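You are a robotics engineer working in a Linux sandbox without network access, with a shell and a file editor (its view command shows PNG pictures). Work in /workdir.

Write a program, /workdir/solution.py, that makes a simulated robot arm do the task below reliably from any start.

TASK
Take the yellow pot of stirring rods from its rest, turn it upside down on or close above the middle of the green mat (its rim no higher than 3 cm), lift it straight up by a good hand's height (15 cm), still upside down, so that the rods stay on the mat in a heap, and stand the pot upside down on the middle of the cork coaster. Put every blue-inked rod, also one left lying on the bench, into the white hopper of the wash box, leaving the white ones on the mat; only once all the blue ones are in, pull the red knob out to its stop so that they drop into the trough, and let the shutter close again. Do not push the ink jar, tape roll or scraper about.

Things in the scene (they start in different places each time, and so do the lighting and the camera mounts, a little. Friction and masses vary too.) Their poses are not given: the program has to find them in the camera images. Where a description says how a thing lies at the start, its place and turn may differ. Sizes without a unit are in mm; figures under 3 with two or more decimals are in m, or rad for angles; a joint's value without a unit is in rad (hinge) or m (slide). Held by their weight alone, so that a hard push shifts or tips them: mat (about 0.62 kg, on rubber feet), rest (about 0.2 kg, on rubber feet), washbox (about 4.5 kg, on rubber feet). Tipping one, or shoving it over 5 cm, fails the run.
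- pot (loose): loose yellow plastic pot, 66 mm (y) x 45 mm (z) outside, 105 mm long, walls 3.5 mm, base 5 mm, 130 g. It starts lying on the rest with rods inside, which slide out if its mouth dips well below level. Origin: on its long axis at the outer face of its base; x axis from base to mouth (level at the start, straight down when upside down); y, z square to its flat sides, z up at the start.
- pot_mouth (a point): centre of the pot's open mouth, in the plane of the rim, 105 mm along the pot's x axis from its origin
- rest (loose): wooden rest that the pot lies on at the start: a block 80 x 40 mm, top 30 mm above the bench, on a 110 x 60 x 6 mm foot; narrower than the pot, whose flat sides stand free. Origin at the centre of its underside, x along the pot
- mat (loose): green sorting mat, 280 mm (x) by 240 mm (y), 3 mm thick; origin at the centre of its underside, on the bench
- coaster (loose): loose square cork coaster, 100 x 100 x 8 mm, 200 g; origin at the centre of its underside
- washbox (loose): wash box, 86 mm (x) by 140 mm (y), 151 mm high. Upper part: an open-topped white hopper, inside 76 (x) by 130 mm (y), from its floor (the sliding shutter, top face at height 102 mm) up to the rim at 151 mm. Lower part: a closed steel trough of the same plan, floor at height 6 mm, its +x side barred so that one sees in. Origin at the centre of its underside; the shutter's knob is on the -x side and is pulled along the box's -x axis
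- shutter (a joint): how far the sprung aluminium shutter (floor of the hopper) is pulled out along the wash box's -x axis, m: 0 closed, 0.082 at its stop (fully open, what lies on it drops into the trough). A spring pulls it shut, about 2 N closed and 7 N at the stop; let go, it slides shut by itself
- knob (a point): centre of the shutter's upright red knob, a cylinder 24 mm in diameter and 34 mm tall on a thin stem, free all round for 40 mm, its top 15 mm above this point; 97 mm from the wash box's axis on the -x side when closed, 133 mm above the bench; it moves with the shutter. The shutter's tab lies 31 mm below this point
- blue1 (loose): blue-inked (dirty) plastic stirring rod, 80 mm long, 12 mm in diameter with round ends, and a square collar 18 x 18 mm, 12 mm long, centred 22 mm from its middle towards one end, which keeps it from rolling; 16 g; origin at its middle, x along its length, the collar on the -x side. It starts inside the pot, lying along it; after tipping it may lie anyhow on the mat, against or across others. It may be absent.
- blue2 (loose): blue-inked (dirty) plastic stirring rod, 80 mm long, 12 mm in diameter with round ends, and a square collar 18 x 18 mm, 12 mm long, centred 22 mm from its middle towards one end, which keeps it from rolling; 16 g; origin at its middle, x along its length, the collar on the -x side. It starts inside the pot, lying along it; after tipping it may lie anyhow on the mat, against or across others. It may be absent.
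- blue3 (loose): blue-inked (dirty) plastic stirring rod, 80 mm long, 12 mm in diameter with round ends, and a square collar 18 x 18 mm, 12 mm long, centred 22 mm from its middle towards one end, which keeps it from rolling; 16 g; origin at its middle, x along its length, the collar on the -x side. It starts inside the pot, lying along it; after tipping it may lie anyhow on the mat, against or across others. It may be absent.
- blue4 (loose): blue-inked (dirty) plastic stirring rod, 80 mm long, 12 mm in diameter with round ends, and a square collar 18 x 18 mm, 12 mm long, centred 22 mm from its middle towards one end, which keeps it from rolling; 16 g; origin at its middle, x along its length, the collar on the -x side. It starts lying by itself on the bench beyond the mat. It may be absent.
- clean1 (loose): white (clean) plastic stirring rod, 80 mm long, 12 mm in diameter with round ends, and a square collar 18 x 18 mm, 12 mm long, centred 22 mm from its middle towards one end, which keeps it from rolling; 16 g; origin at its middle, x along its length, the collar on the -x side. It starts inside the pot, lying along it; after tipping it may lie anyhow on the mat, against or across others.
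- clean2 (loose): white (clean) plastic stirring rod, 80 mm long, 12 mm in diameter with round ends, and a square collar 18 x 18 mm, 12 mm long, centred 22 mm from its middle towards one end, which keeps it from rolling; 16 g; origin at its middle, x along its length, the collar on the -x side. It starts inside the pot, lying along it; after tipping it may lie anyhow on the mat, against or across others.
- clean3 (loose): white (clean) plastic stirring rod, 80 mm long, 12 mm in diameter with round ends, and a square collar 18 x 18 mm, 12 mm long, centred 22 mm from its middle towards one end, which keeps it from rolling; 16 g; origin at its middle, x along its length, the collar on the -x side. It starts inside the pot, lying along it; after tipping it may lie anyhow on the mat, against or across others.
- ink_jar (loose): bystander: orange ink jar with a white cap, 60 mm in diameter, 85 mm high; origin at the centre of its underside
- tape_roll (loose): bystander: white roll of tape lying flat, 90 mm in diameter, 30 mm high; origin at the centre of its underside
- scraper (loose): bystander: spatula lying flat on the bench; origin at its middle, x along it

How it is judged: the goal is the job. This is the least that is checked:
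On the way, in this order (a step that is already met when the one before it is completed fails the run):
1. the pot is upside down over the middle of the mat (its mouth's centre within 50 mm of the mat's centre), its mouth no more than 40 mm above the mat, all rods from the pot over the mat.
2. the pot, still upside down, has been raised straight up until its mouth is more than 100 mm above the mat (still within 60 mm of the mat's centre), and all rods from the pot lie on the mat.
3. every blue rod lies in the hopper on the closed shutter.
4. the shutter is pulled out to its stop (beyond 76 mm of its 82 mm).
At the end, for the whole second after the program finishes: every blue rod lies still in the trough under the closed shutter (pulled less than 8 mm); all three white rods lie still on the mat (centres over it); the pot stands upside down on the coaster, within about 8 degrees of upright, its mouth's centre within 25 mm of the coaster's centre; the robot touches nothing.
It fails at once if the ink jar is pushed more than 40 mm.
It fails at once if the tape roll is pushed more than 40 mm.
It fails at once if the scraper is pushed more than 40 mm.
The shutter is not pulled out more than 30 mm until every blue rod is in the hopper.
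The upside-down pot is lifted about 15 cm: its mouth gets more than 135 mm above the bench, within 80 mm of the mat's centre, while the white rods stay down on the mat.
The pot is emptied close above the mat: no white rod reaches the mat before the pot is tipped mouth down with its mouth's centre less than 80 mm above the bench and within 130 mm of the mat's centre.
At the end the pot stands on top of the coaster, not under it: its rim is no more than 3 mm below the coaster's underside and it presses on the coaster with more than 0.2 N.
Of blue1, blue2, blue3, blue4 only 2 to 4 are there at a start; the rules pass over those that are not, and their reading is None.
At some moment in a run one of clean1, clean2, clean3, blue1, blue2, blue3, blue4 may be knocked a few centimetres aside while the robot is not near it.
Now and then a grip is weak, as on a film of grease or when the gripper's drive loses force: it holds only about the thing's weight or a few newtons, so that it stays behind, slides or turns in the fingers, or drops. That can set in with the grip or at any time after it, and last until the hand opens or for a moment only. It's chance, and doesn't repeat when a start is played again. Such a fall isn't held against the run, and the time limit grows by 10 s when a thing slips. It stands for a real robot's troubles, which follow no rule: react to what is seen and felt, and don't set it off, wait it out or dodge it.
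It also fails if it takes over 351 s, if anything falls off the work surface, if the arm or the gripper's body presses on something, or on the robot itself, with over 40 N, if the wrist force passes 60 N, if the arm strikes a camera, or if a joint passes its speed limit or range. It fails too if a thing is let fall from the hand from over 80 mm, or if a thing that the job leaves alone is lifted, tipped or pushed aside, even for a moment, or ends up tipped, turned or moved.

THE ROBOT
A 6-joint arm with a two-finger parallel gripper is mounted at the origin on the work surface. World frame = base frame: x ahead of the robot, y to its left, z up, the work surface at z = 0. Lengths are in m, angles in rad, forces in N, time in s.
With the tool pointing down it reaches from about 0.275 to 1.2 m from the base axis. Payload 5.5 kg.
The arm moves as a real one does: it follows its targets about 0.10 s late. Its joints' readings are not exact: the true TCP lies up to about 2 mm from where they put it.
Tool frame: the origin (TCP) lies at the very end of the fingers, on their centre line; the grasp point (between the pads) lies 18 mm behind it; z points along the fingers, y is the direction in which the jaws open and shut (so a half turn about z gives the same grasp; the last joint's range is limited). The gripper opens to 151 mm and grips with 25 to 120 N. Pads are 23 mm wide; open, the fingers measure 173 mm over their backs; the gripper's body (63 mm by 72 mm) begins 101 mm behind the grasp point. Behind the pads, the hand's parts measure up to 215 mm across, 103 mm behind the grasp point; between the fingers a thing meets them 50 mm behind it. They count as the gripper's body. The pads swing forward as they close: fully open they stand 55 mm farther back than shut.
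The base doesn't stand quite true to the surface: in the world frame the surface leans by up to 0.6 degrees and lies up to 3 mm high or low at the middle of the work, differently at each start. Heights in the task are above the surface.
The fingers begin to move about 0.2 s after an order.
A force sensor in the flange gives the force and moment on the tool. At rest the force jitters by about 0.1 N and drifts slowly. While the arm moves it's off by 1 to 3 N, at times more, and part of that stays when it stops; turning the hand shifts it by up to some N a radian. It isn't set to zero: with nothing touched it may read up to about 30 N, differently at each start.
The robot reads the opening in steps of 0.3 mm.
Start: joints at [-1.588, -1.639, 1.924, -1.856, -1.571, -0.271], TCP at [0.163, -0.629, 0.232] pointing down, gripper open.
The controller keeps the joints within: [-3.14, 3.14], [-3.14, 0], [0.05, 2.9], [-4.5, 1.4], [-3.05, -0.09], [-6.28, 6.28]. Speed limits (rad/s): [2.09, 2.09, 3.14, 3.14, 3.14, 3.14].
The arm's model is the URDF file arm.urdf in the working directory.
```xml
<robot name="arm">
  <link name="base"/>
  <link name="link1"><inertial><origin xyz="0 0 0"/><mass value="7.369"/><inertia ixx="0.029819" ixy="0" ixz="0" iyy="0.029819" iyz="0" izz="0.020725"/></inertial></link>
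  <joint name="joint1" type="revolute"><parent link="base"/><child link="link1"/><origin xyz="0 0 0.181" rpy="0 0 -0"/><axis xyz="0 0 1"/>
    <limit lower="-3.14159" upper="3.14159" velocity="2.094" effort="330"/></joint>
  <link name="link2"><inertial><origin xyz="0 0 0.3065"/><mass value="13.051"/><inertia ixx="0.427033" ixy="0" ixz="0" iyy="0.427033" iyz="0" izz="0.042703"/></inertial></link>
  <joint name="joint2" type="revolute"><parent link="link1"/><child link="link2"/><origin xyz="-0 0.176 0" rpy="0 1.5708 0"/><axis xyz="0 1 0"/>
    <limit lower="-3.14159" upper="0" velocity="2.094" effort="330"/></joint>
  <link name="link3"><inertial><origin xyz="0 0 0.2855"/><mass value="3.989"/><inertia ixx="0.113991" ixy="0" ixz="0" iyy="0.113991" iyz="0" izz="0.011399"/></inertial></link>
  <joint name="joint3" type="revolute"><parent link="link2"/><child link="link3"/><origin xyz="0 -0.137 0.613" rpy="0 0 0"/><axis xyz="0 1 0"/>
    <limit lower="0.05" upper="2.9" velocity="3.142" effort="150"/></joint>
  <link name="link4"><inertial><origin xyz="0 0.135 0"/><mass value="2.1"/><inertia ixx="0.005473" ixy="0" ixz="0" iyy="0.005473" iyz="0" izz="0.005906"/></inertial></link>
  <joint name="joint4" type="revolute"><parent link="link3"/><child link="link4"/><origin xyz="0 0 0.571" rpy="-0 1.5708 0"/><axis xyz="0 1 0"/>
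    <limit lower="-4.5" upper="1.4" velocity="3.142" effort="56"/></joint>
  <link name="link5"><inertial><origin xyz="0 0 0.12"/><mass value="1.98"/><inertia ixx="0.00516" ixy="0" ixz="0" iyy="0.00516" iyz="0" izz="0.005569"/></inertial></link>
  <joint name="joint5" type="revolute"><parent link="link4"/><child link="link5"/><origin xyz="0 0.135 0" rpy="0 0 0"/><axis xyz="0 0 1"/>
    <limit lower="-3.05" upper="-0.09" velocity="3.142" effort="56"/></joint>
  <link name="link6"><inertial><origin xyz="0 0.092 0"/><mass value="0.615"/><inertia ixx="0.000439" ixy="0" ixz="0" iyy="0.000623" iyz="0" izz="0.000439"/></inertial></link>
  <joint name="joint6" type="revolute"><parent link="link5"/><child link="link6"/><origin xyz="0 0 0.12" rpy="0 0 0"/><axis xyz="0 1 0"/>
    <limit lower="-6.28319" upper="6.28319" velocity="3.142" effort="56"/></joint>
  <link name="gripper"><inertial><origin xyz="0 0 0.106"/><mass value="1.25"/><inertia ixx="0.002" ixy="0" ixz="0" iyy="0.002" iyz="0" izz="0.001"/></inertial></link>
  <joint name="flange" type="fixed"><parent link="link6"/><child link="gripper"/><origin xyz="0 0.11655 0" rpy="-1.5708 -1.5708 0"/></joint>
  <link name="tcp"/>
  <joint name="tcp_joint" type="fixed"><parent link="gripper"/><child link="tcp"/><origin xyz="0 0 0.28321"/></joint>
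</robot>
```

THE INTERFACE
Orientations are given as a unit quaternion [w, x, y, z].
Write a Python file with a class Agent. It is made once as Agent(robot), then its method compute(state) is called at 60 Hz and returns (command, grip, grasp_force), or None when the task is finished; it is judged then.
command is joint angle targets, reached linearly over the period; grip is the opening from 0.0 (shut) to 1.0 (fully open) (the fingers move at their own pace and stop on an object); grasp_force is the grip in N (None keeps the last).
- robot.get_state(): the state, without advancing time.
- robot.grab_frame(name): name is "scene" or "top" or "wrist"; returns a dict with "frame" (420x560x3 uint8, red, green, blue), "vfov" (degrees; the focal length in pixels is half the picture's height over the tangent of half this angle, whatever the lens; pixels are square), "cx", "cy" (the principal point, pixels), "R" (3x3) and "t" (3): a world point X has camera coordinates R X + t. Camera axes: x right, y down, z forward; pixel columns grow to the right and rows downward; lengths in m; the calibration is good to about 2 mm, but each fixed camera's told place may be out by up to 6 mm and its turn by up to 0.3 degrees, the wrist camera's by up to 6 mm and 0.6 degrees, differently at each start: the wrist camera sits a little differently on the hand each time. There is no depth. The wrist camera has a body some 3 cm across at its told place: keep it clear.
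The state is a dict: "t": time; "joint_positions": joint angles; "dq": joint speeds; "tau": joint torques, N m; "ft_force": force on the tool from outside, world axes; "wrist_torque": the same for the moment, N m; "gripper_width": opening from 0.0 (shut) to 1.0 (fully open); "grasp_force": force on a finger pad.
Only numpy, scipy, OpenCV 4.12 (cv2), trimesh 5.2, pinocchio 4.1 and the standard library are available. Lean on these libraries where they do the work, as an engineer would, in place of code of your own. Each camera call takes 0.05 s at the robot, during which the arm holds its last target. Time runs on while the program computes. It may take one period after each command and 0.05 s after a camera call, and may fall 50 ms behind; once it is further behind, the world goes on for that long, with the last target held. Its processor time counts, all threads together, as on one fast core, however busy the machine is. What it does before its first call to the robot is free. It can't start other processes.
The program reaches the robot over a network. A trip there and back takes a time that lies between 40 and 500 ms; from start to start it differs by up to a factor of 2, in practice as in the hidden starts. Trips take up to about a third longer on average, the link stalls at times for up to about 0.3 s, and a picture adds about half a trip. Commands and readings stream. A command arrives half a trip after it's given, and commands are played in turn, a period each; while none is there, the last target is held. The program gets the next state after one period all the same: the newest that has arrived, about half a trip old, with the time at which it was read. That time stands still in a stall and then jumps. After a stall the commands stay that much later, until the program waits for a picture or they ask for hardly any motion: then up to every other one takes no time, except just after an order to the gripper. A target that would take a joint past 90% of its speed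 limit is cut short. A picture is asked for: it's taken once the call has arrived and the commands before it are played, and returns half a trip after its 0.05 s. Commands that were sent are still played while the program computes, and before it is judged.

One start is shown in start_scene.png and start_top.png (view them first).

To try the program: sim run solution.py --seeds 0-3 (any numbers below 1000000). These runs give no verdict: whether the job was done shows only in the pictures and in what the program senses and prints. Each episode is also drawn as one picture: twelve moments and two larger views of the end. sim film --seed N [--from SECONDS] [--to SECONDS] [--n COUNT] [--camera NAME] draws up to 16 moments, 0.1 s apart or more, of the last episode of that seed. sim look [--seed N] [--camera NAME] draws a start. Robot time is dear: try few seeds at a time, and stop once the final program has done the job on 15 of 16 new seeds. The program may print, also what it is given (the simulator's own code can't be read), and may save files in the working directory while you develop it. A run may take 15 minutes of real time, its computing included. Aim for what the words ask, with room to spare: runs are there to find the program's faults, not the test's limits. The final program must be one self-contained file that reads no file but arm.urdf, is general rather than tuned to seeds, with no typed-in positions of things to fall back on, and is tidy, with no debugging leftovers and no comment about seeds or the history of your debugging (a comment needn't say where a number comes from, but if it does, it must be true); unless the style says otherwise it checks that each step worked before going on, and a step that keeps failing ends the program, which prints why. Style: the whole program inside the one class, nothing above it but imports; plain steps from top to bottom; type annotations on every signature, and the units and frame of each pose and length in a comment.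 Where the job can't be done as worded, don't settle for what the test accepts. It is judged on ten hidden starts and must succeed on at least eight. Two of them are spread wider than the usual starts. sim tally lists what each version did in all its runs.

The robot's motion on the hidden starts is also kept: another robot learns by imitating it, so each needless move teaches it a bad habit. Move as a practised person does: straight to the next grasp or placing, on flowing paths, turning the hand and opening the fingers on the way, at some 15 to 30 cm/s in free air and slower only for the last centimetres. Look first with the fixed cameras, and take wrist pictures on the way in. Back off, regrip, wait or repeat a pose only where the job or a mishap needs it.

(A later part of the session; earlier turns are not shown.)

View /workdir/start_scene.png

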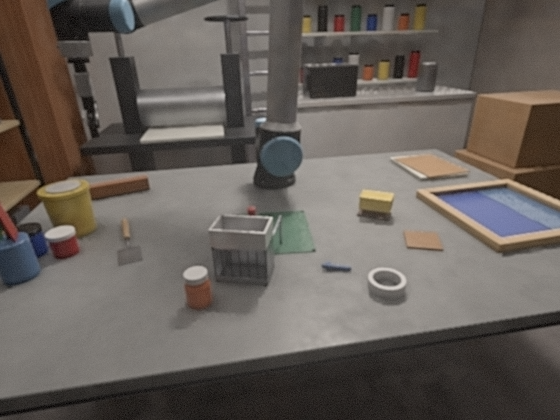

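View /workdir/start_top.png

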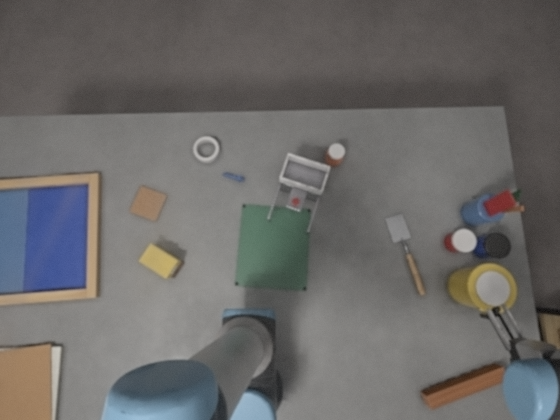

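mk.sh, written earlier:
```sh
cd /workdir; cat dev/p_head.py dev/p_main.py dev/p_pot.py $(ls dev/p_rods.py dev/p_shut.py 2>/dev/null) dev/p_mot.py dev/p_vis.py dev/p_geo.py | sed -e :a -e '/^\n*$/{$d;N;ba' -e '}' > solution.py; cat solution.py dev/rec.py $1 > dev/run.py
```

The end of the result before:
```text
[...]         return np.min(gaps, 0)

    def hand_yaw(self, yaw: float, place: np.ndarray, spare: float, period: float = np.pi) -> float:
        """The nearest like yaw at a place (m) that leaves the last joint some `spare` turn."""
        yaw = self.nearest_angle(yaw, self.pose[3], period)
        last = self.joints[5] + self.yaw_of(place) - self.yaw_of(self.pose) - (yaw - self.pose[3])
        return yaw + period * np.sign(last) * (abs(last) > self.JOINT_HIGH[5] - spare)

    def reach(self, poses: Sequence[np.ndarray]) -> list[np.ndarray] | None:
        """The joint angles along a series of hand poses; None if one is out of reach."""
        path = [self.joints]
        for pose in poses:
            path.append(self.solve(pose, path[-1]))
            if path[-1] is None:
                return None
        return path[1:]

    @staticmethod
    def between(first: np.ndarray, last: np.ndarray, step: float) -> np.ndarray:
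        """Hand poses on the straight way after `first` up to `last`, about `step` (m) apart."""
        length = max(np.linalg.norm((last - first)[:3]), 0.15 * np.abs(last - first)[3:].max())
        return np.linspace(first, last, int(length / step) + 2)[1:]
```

```bash
cd /workdir; python3 - <<'E'
import sys; sys.path.insert(0,'dev')
from ed import *
rep('p_pot.py',"-0.012), 2.25, self.UP, 2.0)","-0.012), 2.8, self.UP, 2.0)")
E
sh dev/mk.sh; awk 'length>100' solution.py; md5sum solution.py; sim run solution.py --seeds 400-403; python3 dev/ends.py 400 401 402 403
```

```text
fedfa5c7a0b4f4ac11534827385dbaa3  solution.py
seed 400: ran (52.2 s, 0.48 s of it while the program computed)
  peaks (forces smoothed over 0.04 s; joint_speed as a share of its limit): {'wrist_N': 15.0, 'joint_speed': 0.68}
  printed:
    50.6 s: done; the blue rods are in the trough and the pot stands on the coaster.
seed 401: ran (45.27 s, 0.63 s of it while the program computed)
  peaks (forces smoothed over 0.04 s; joint_speed as a share of its limit): {'wrist_N': 14.17, 'joint_speed': 0.56}
  printed:
    43.7 s: done; the blue rods are in the trough and the pot stands on the coaster.
seed 402: ran (53.83 s, 0.56 s of it while the program computed)
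  peaks (forces smoothed over 0.04 s; joint_speed as a share of its limit): {'wrist_N': 17.63, 'joint_speed': 0.6}
  printed:
    52.2 s: done; the blue rods are in the trough and the pot stands on the coaster.
seed 403: ran (62.02 s, 0.76 s of it while the program computed)
  peaks (forces smoothed over 0.04 s; joint_speed as a share of its limit): {'wrist_N': 18.82, 'joint_speed': 0.6}
  printed:
    36.5 s: the blue rod is not held; looking for it.
    60.4 s: done; the blue rods are in the trough and the pot stands on the coaster.
seed 400 drawn, picture: /workdir/pics/film_68_400.png
seed 401 drawn, picture: /workdir/pics/film_68_401.png
seed 402 drawn, picture: /workdir/pics/film_68_402.png
seed 403 drawn, picture: /workdir/pics/film_68_403.png
4 run
```

View /workdir/m.png

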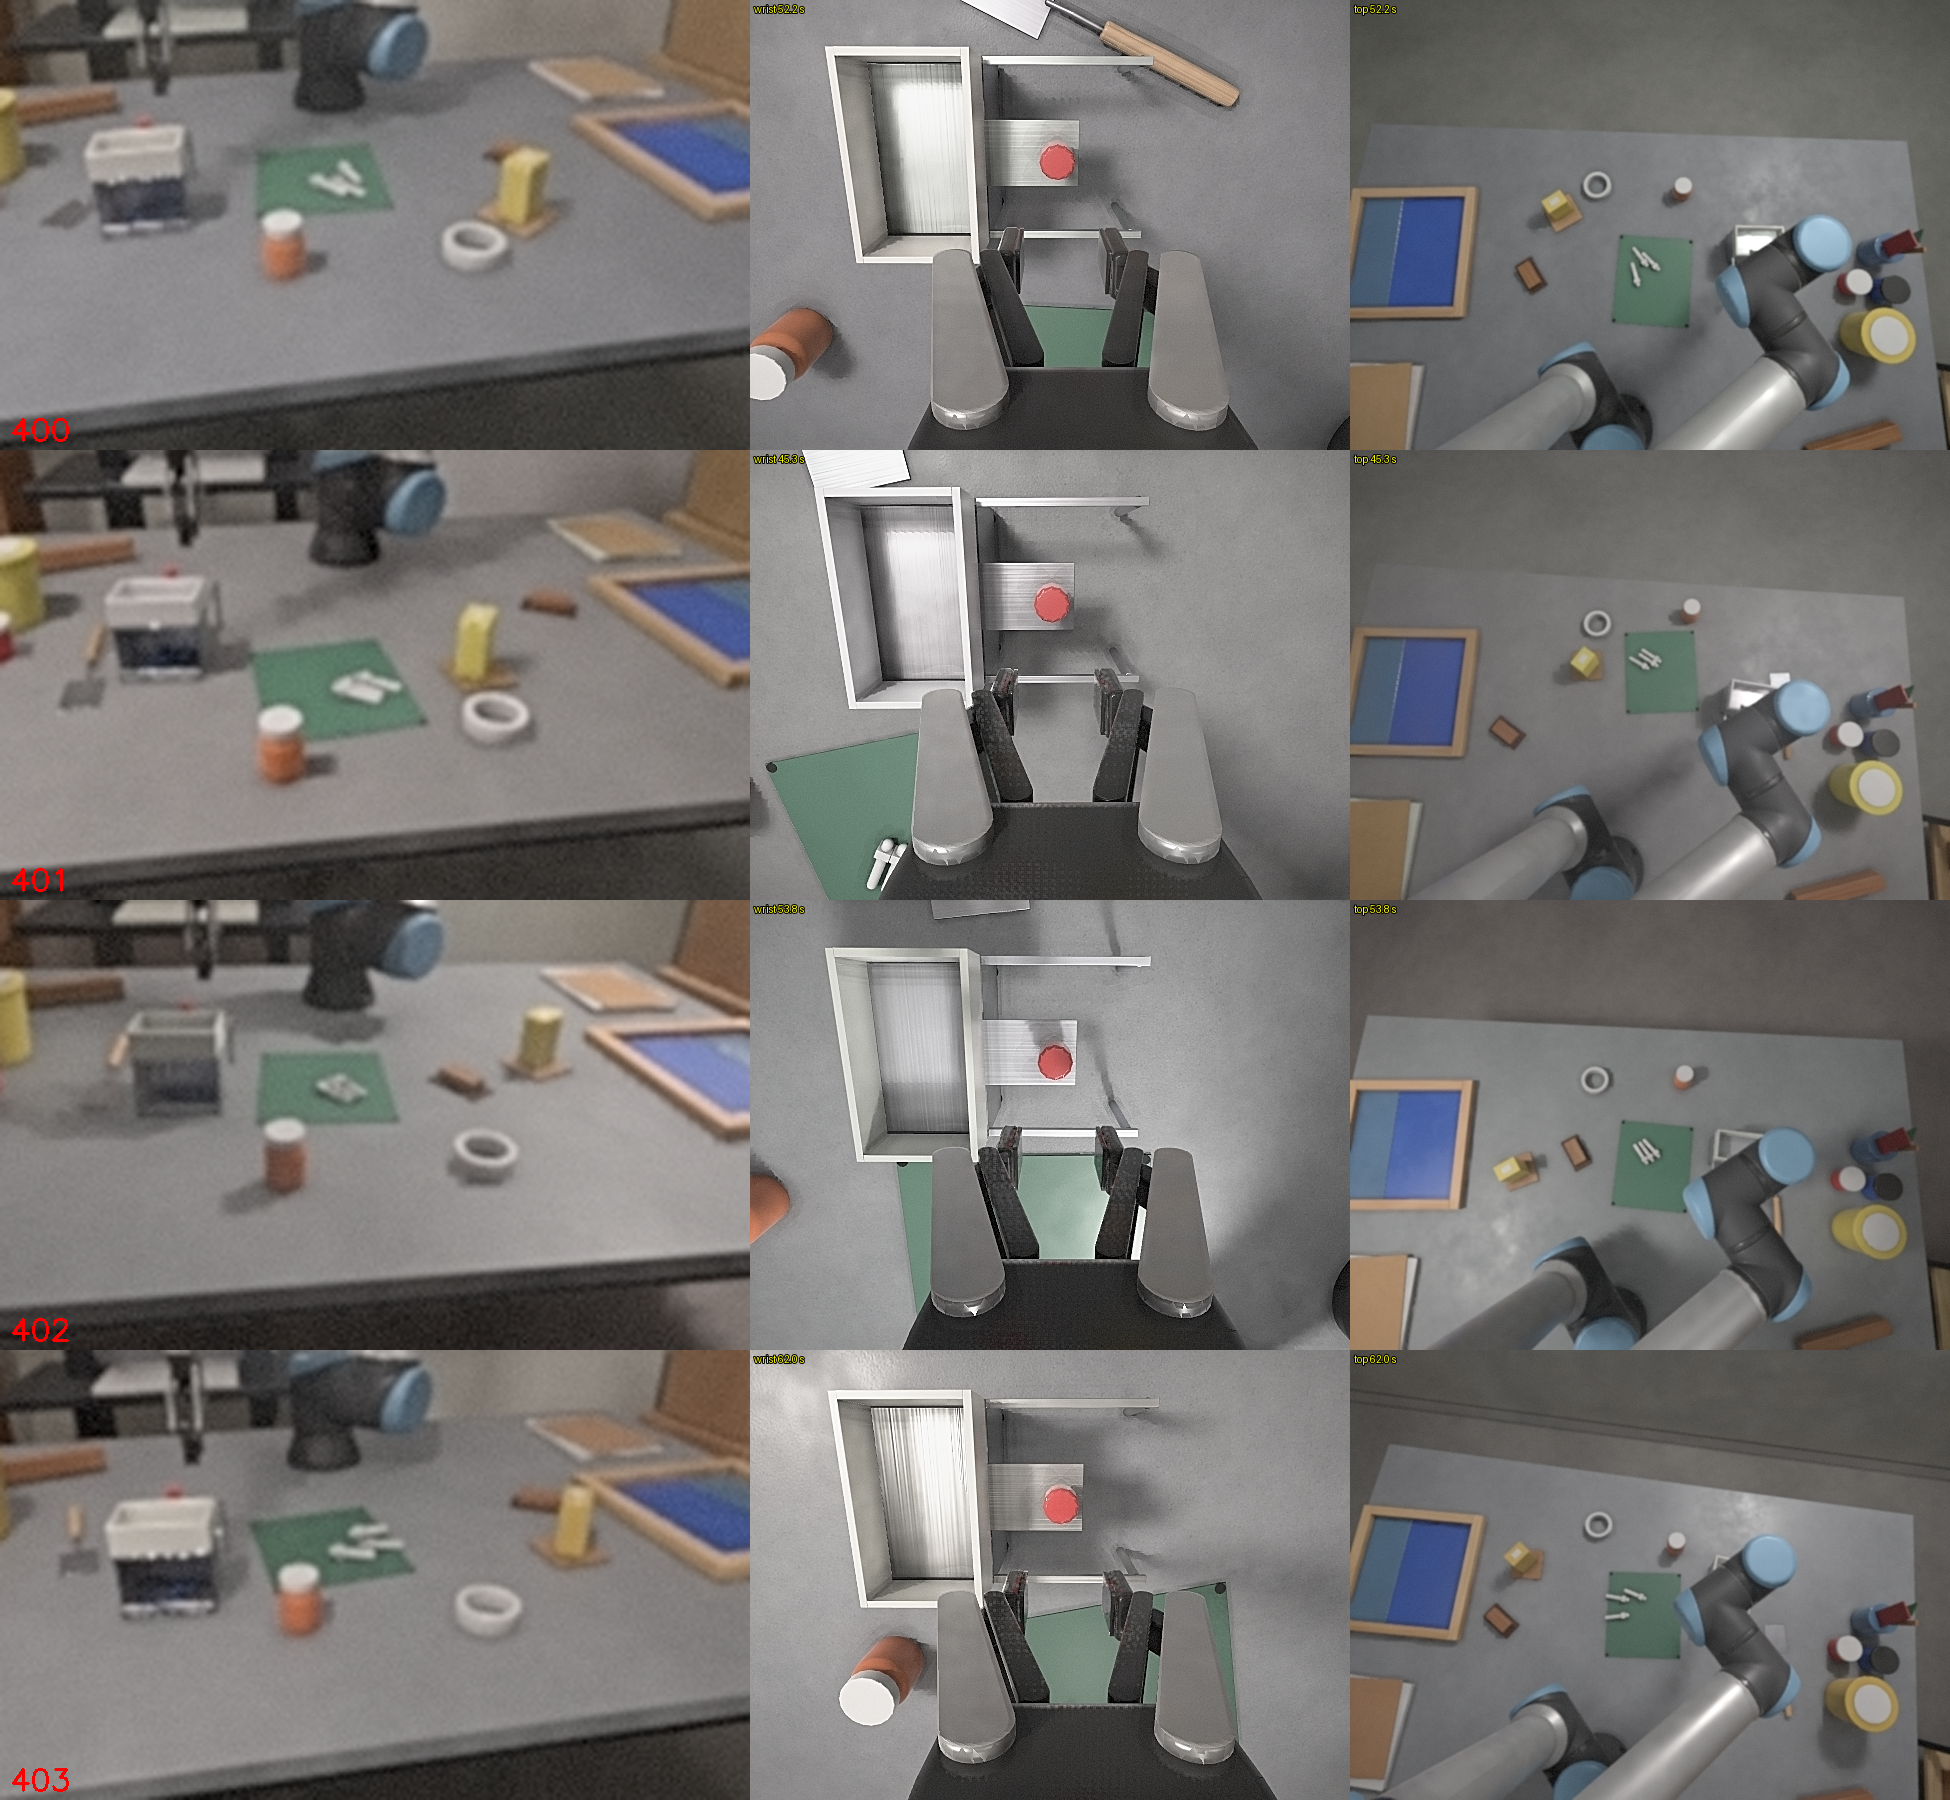

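```bash
cd /workdir; sim film --seed 403 --from 8 --to 18 --n 16 --camera scene; sim tally | tail -2
```

View /workdir/pics/film_68_403.png

```text
picture: /workdir/pics/part_17_403.png
version 24, dev/run.py: 3 runs, on seeds 10,104,303; peak wrist force 23 N, highest fall 68 mm, largest shift of a thing to be left alone 0 mm
version 25, solution.py as it stands: 4 runs, on seeds 400-403; peak wrist force 19 N, highest fall 62 mm, largest shift of a thing to be left alone 0 mm
```

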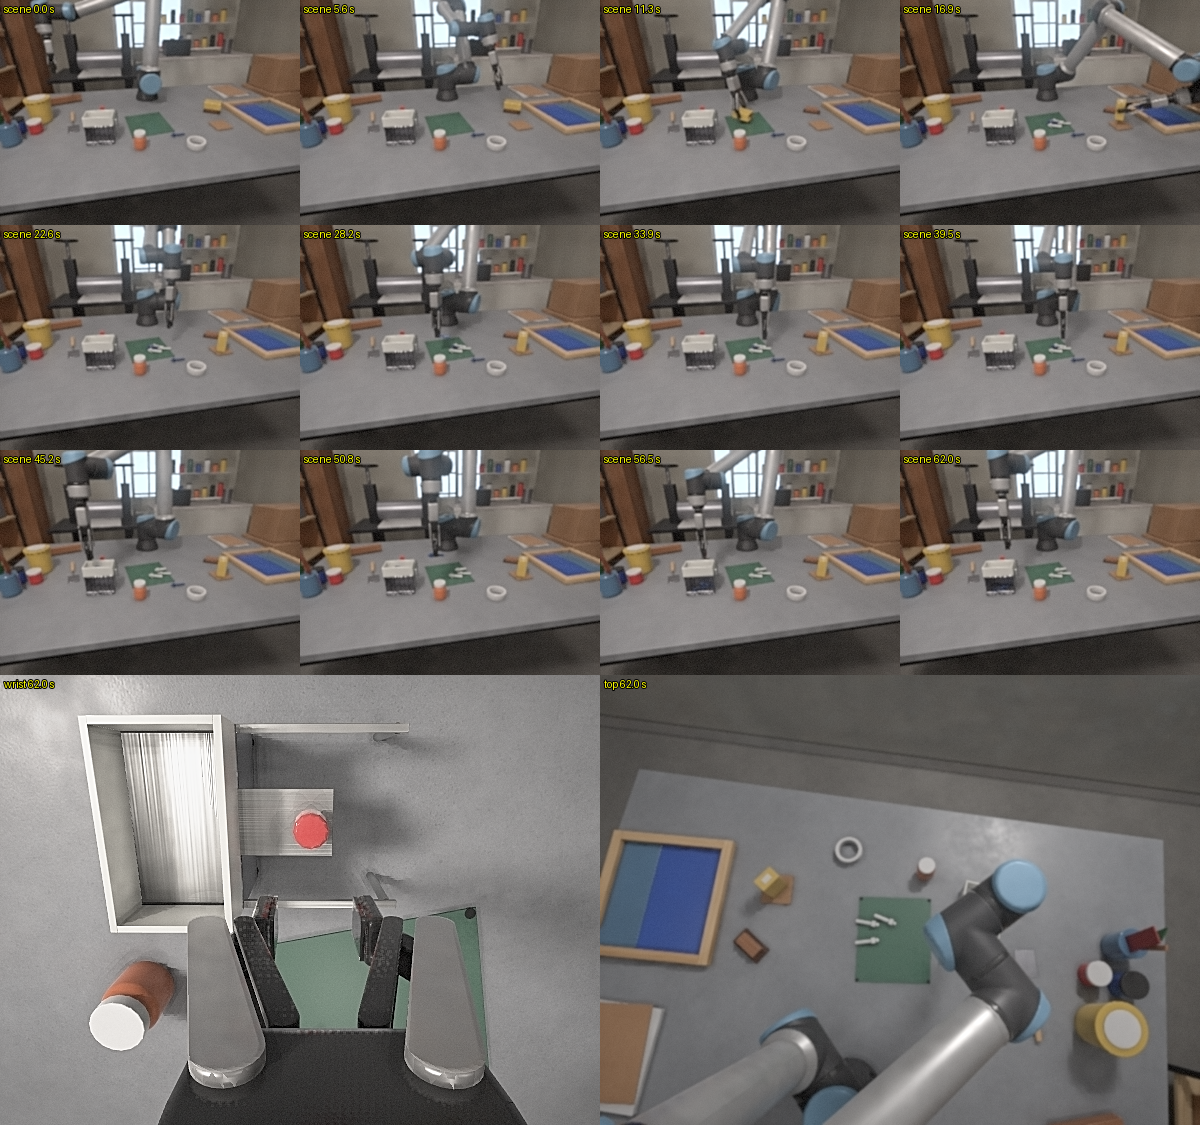

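View /workdir/pics/part_17_403.png

```bash
cd /workdir; sim run solution.py --seeds 404-407; python3 dev/ends.py 404 405 406 407
```

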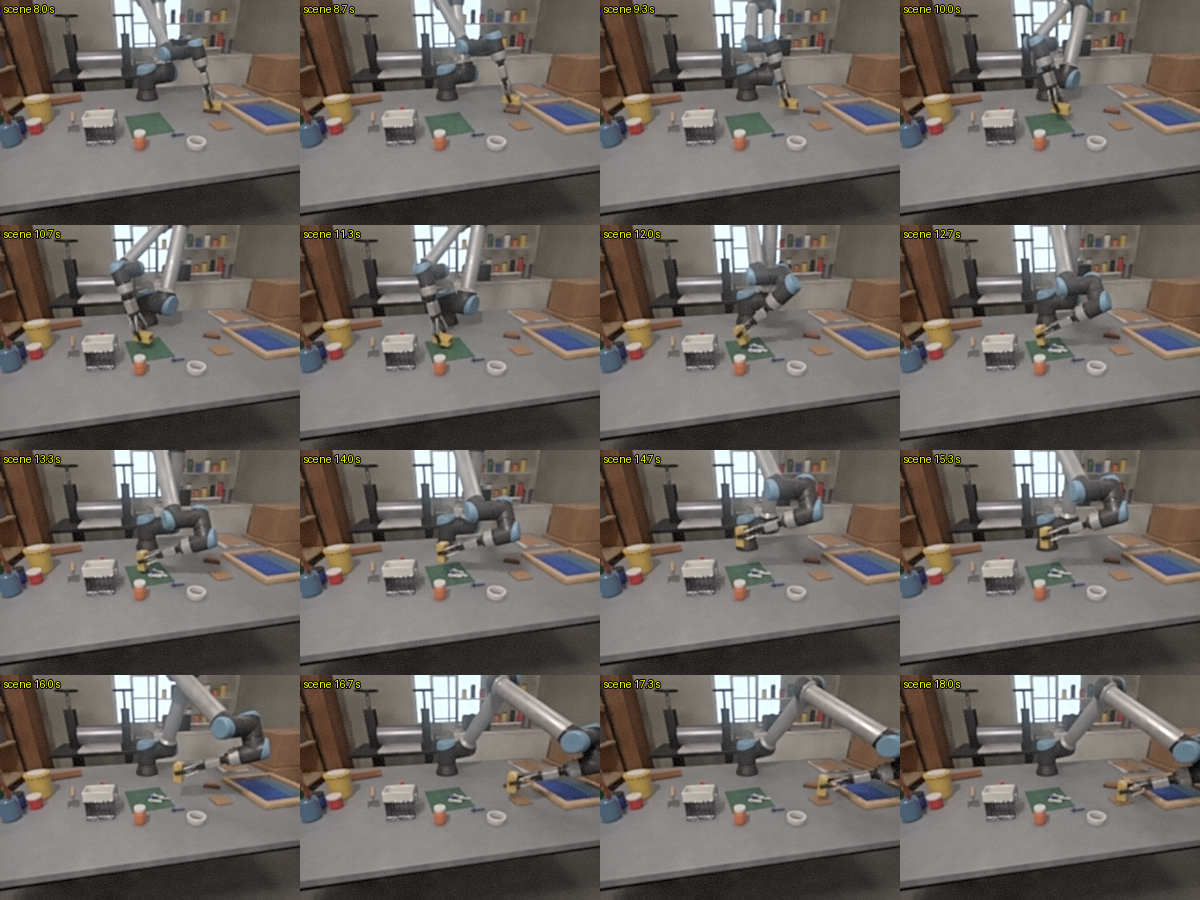

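```text
seed 404: ran (53.38 s, 0.65 s of it while the program computed)
  peaks (forces smoothed over 0.04 s; joint_speed as a share of its limit): {'wrist_N': 18.47, 'joint_speed': 0.57}
  printed:
    51.7 s: done; the blue rods are in the trough and the pot stands on the coaster.
seed 405: ran (54.48 s, 0.68 s of it while the program computed)
  peaks (forces smoothed over 0.04 s; joint_speed as a share of its limit): {'wrist_N': 16.82, 'joint_speed': 0.69}
  printed:
    52.9 s: done; the blue rods are in the trough and the pot stands on the coaster.
seed 406: ran (44.57 s, 0.5 s of it while the program computed)
  peaks (forces smoothed over 0.04 s; joint_speed as a share of its limit): {'wrist_N': 13.25, 'joint_speed': 0.66}
  printed:
    43.1 s: done; the blue rods are in the trough and the pot stands on the coaster.
seed 407: ran (43.21 s, 0.5 s of it while the program computed)
  peaks (forces smoothed over 0.04 s; joint_speed as a share of its limit): {'wrist_N': 14.07, 'joint_speed': 0.64}
  printed:
    41.7 s: done; the blue rods are in the trough and the pot stands on the coaster.
seed 404 drawn, picture: /workdir/pics/film_72_404.png
seed 405 drawn, picture: /workdir/pics/film_72_405.png
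seed 406 drawn, picture: /workdir/pics/film_72_406.png
seed 407 drawn, picture: /workdir/pics/film_72_407.png
4 run
```

View /workdir/m.png

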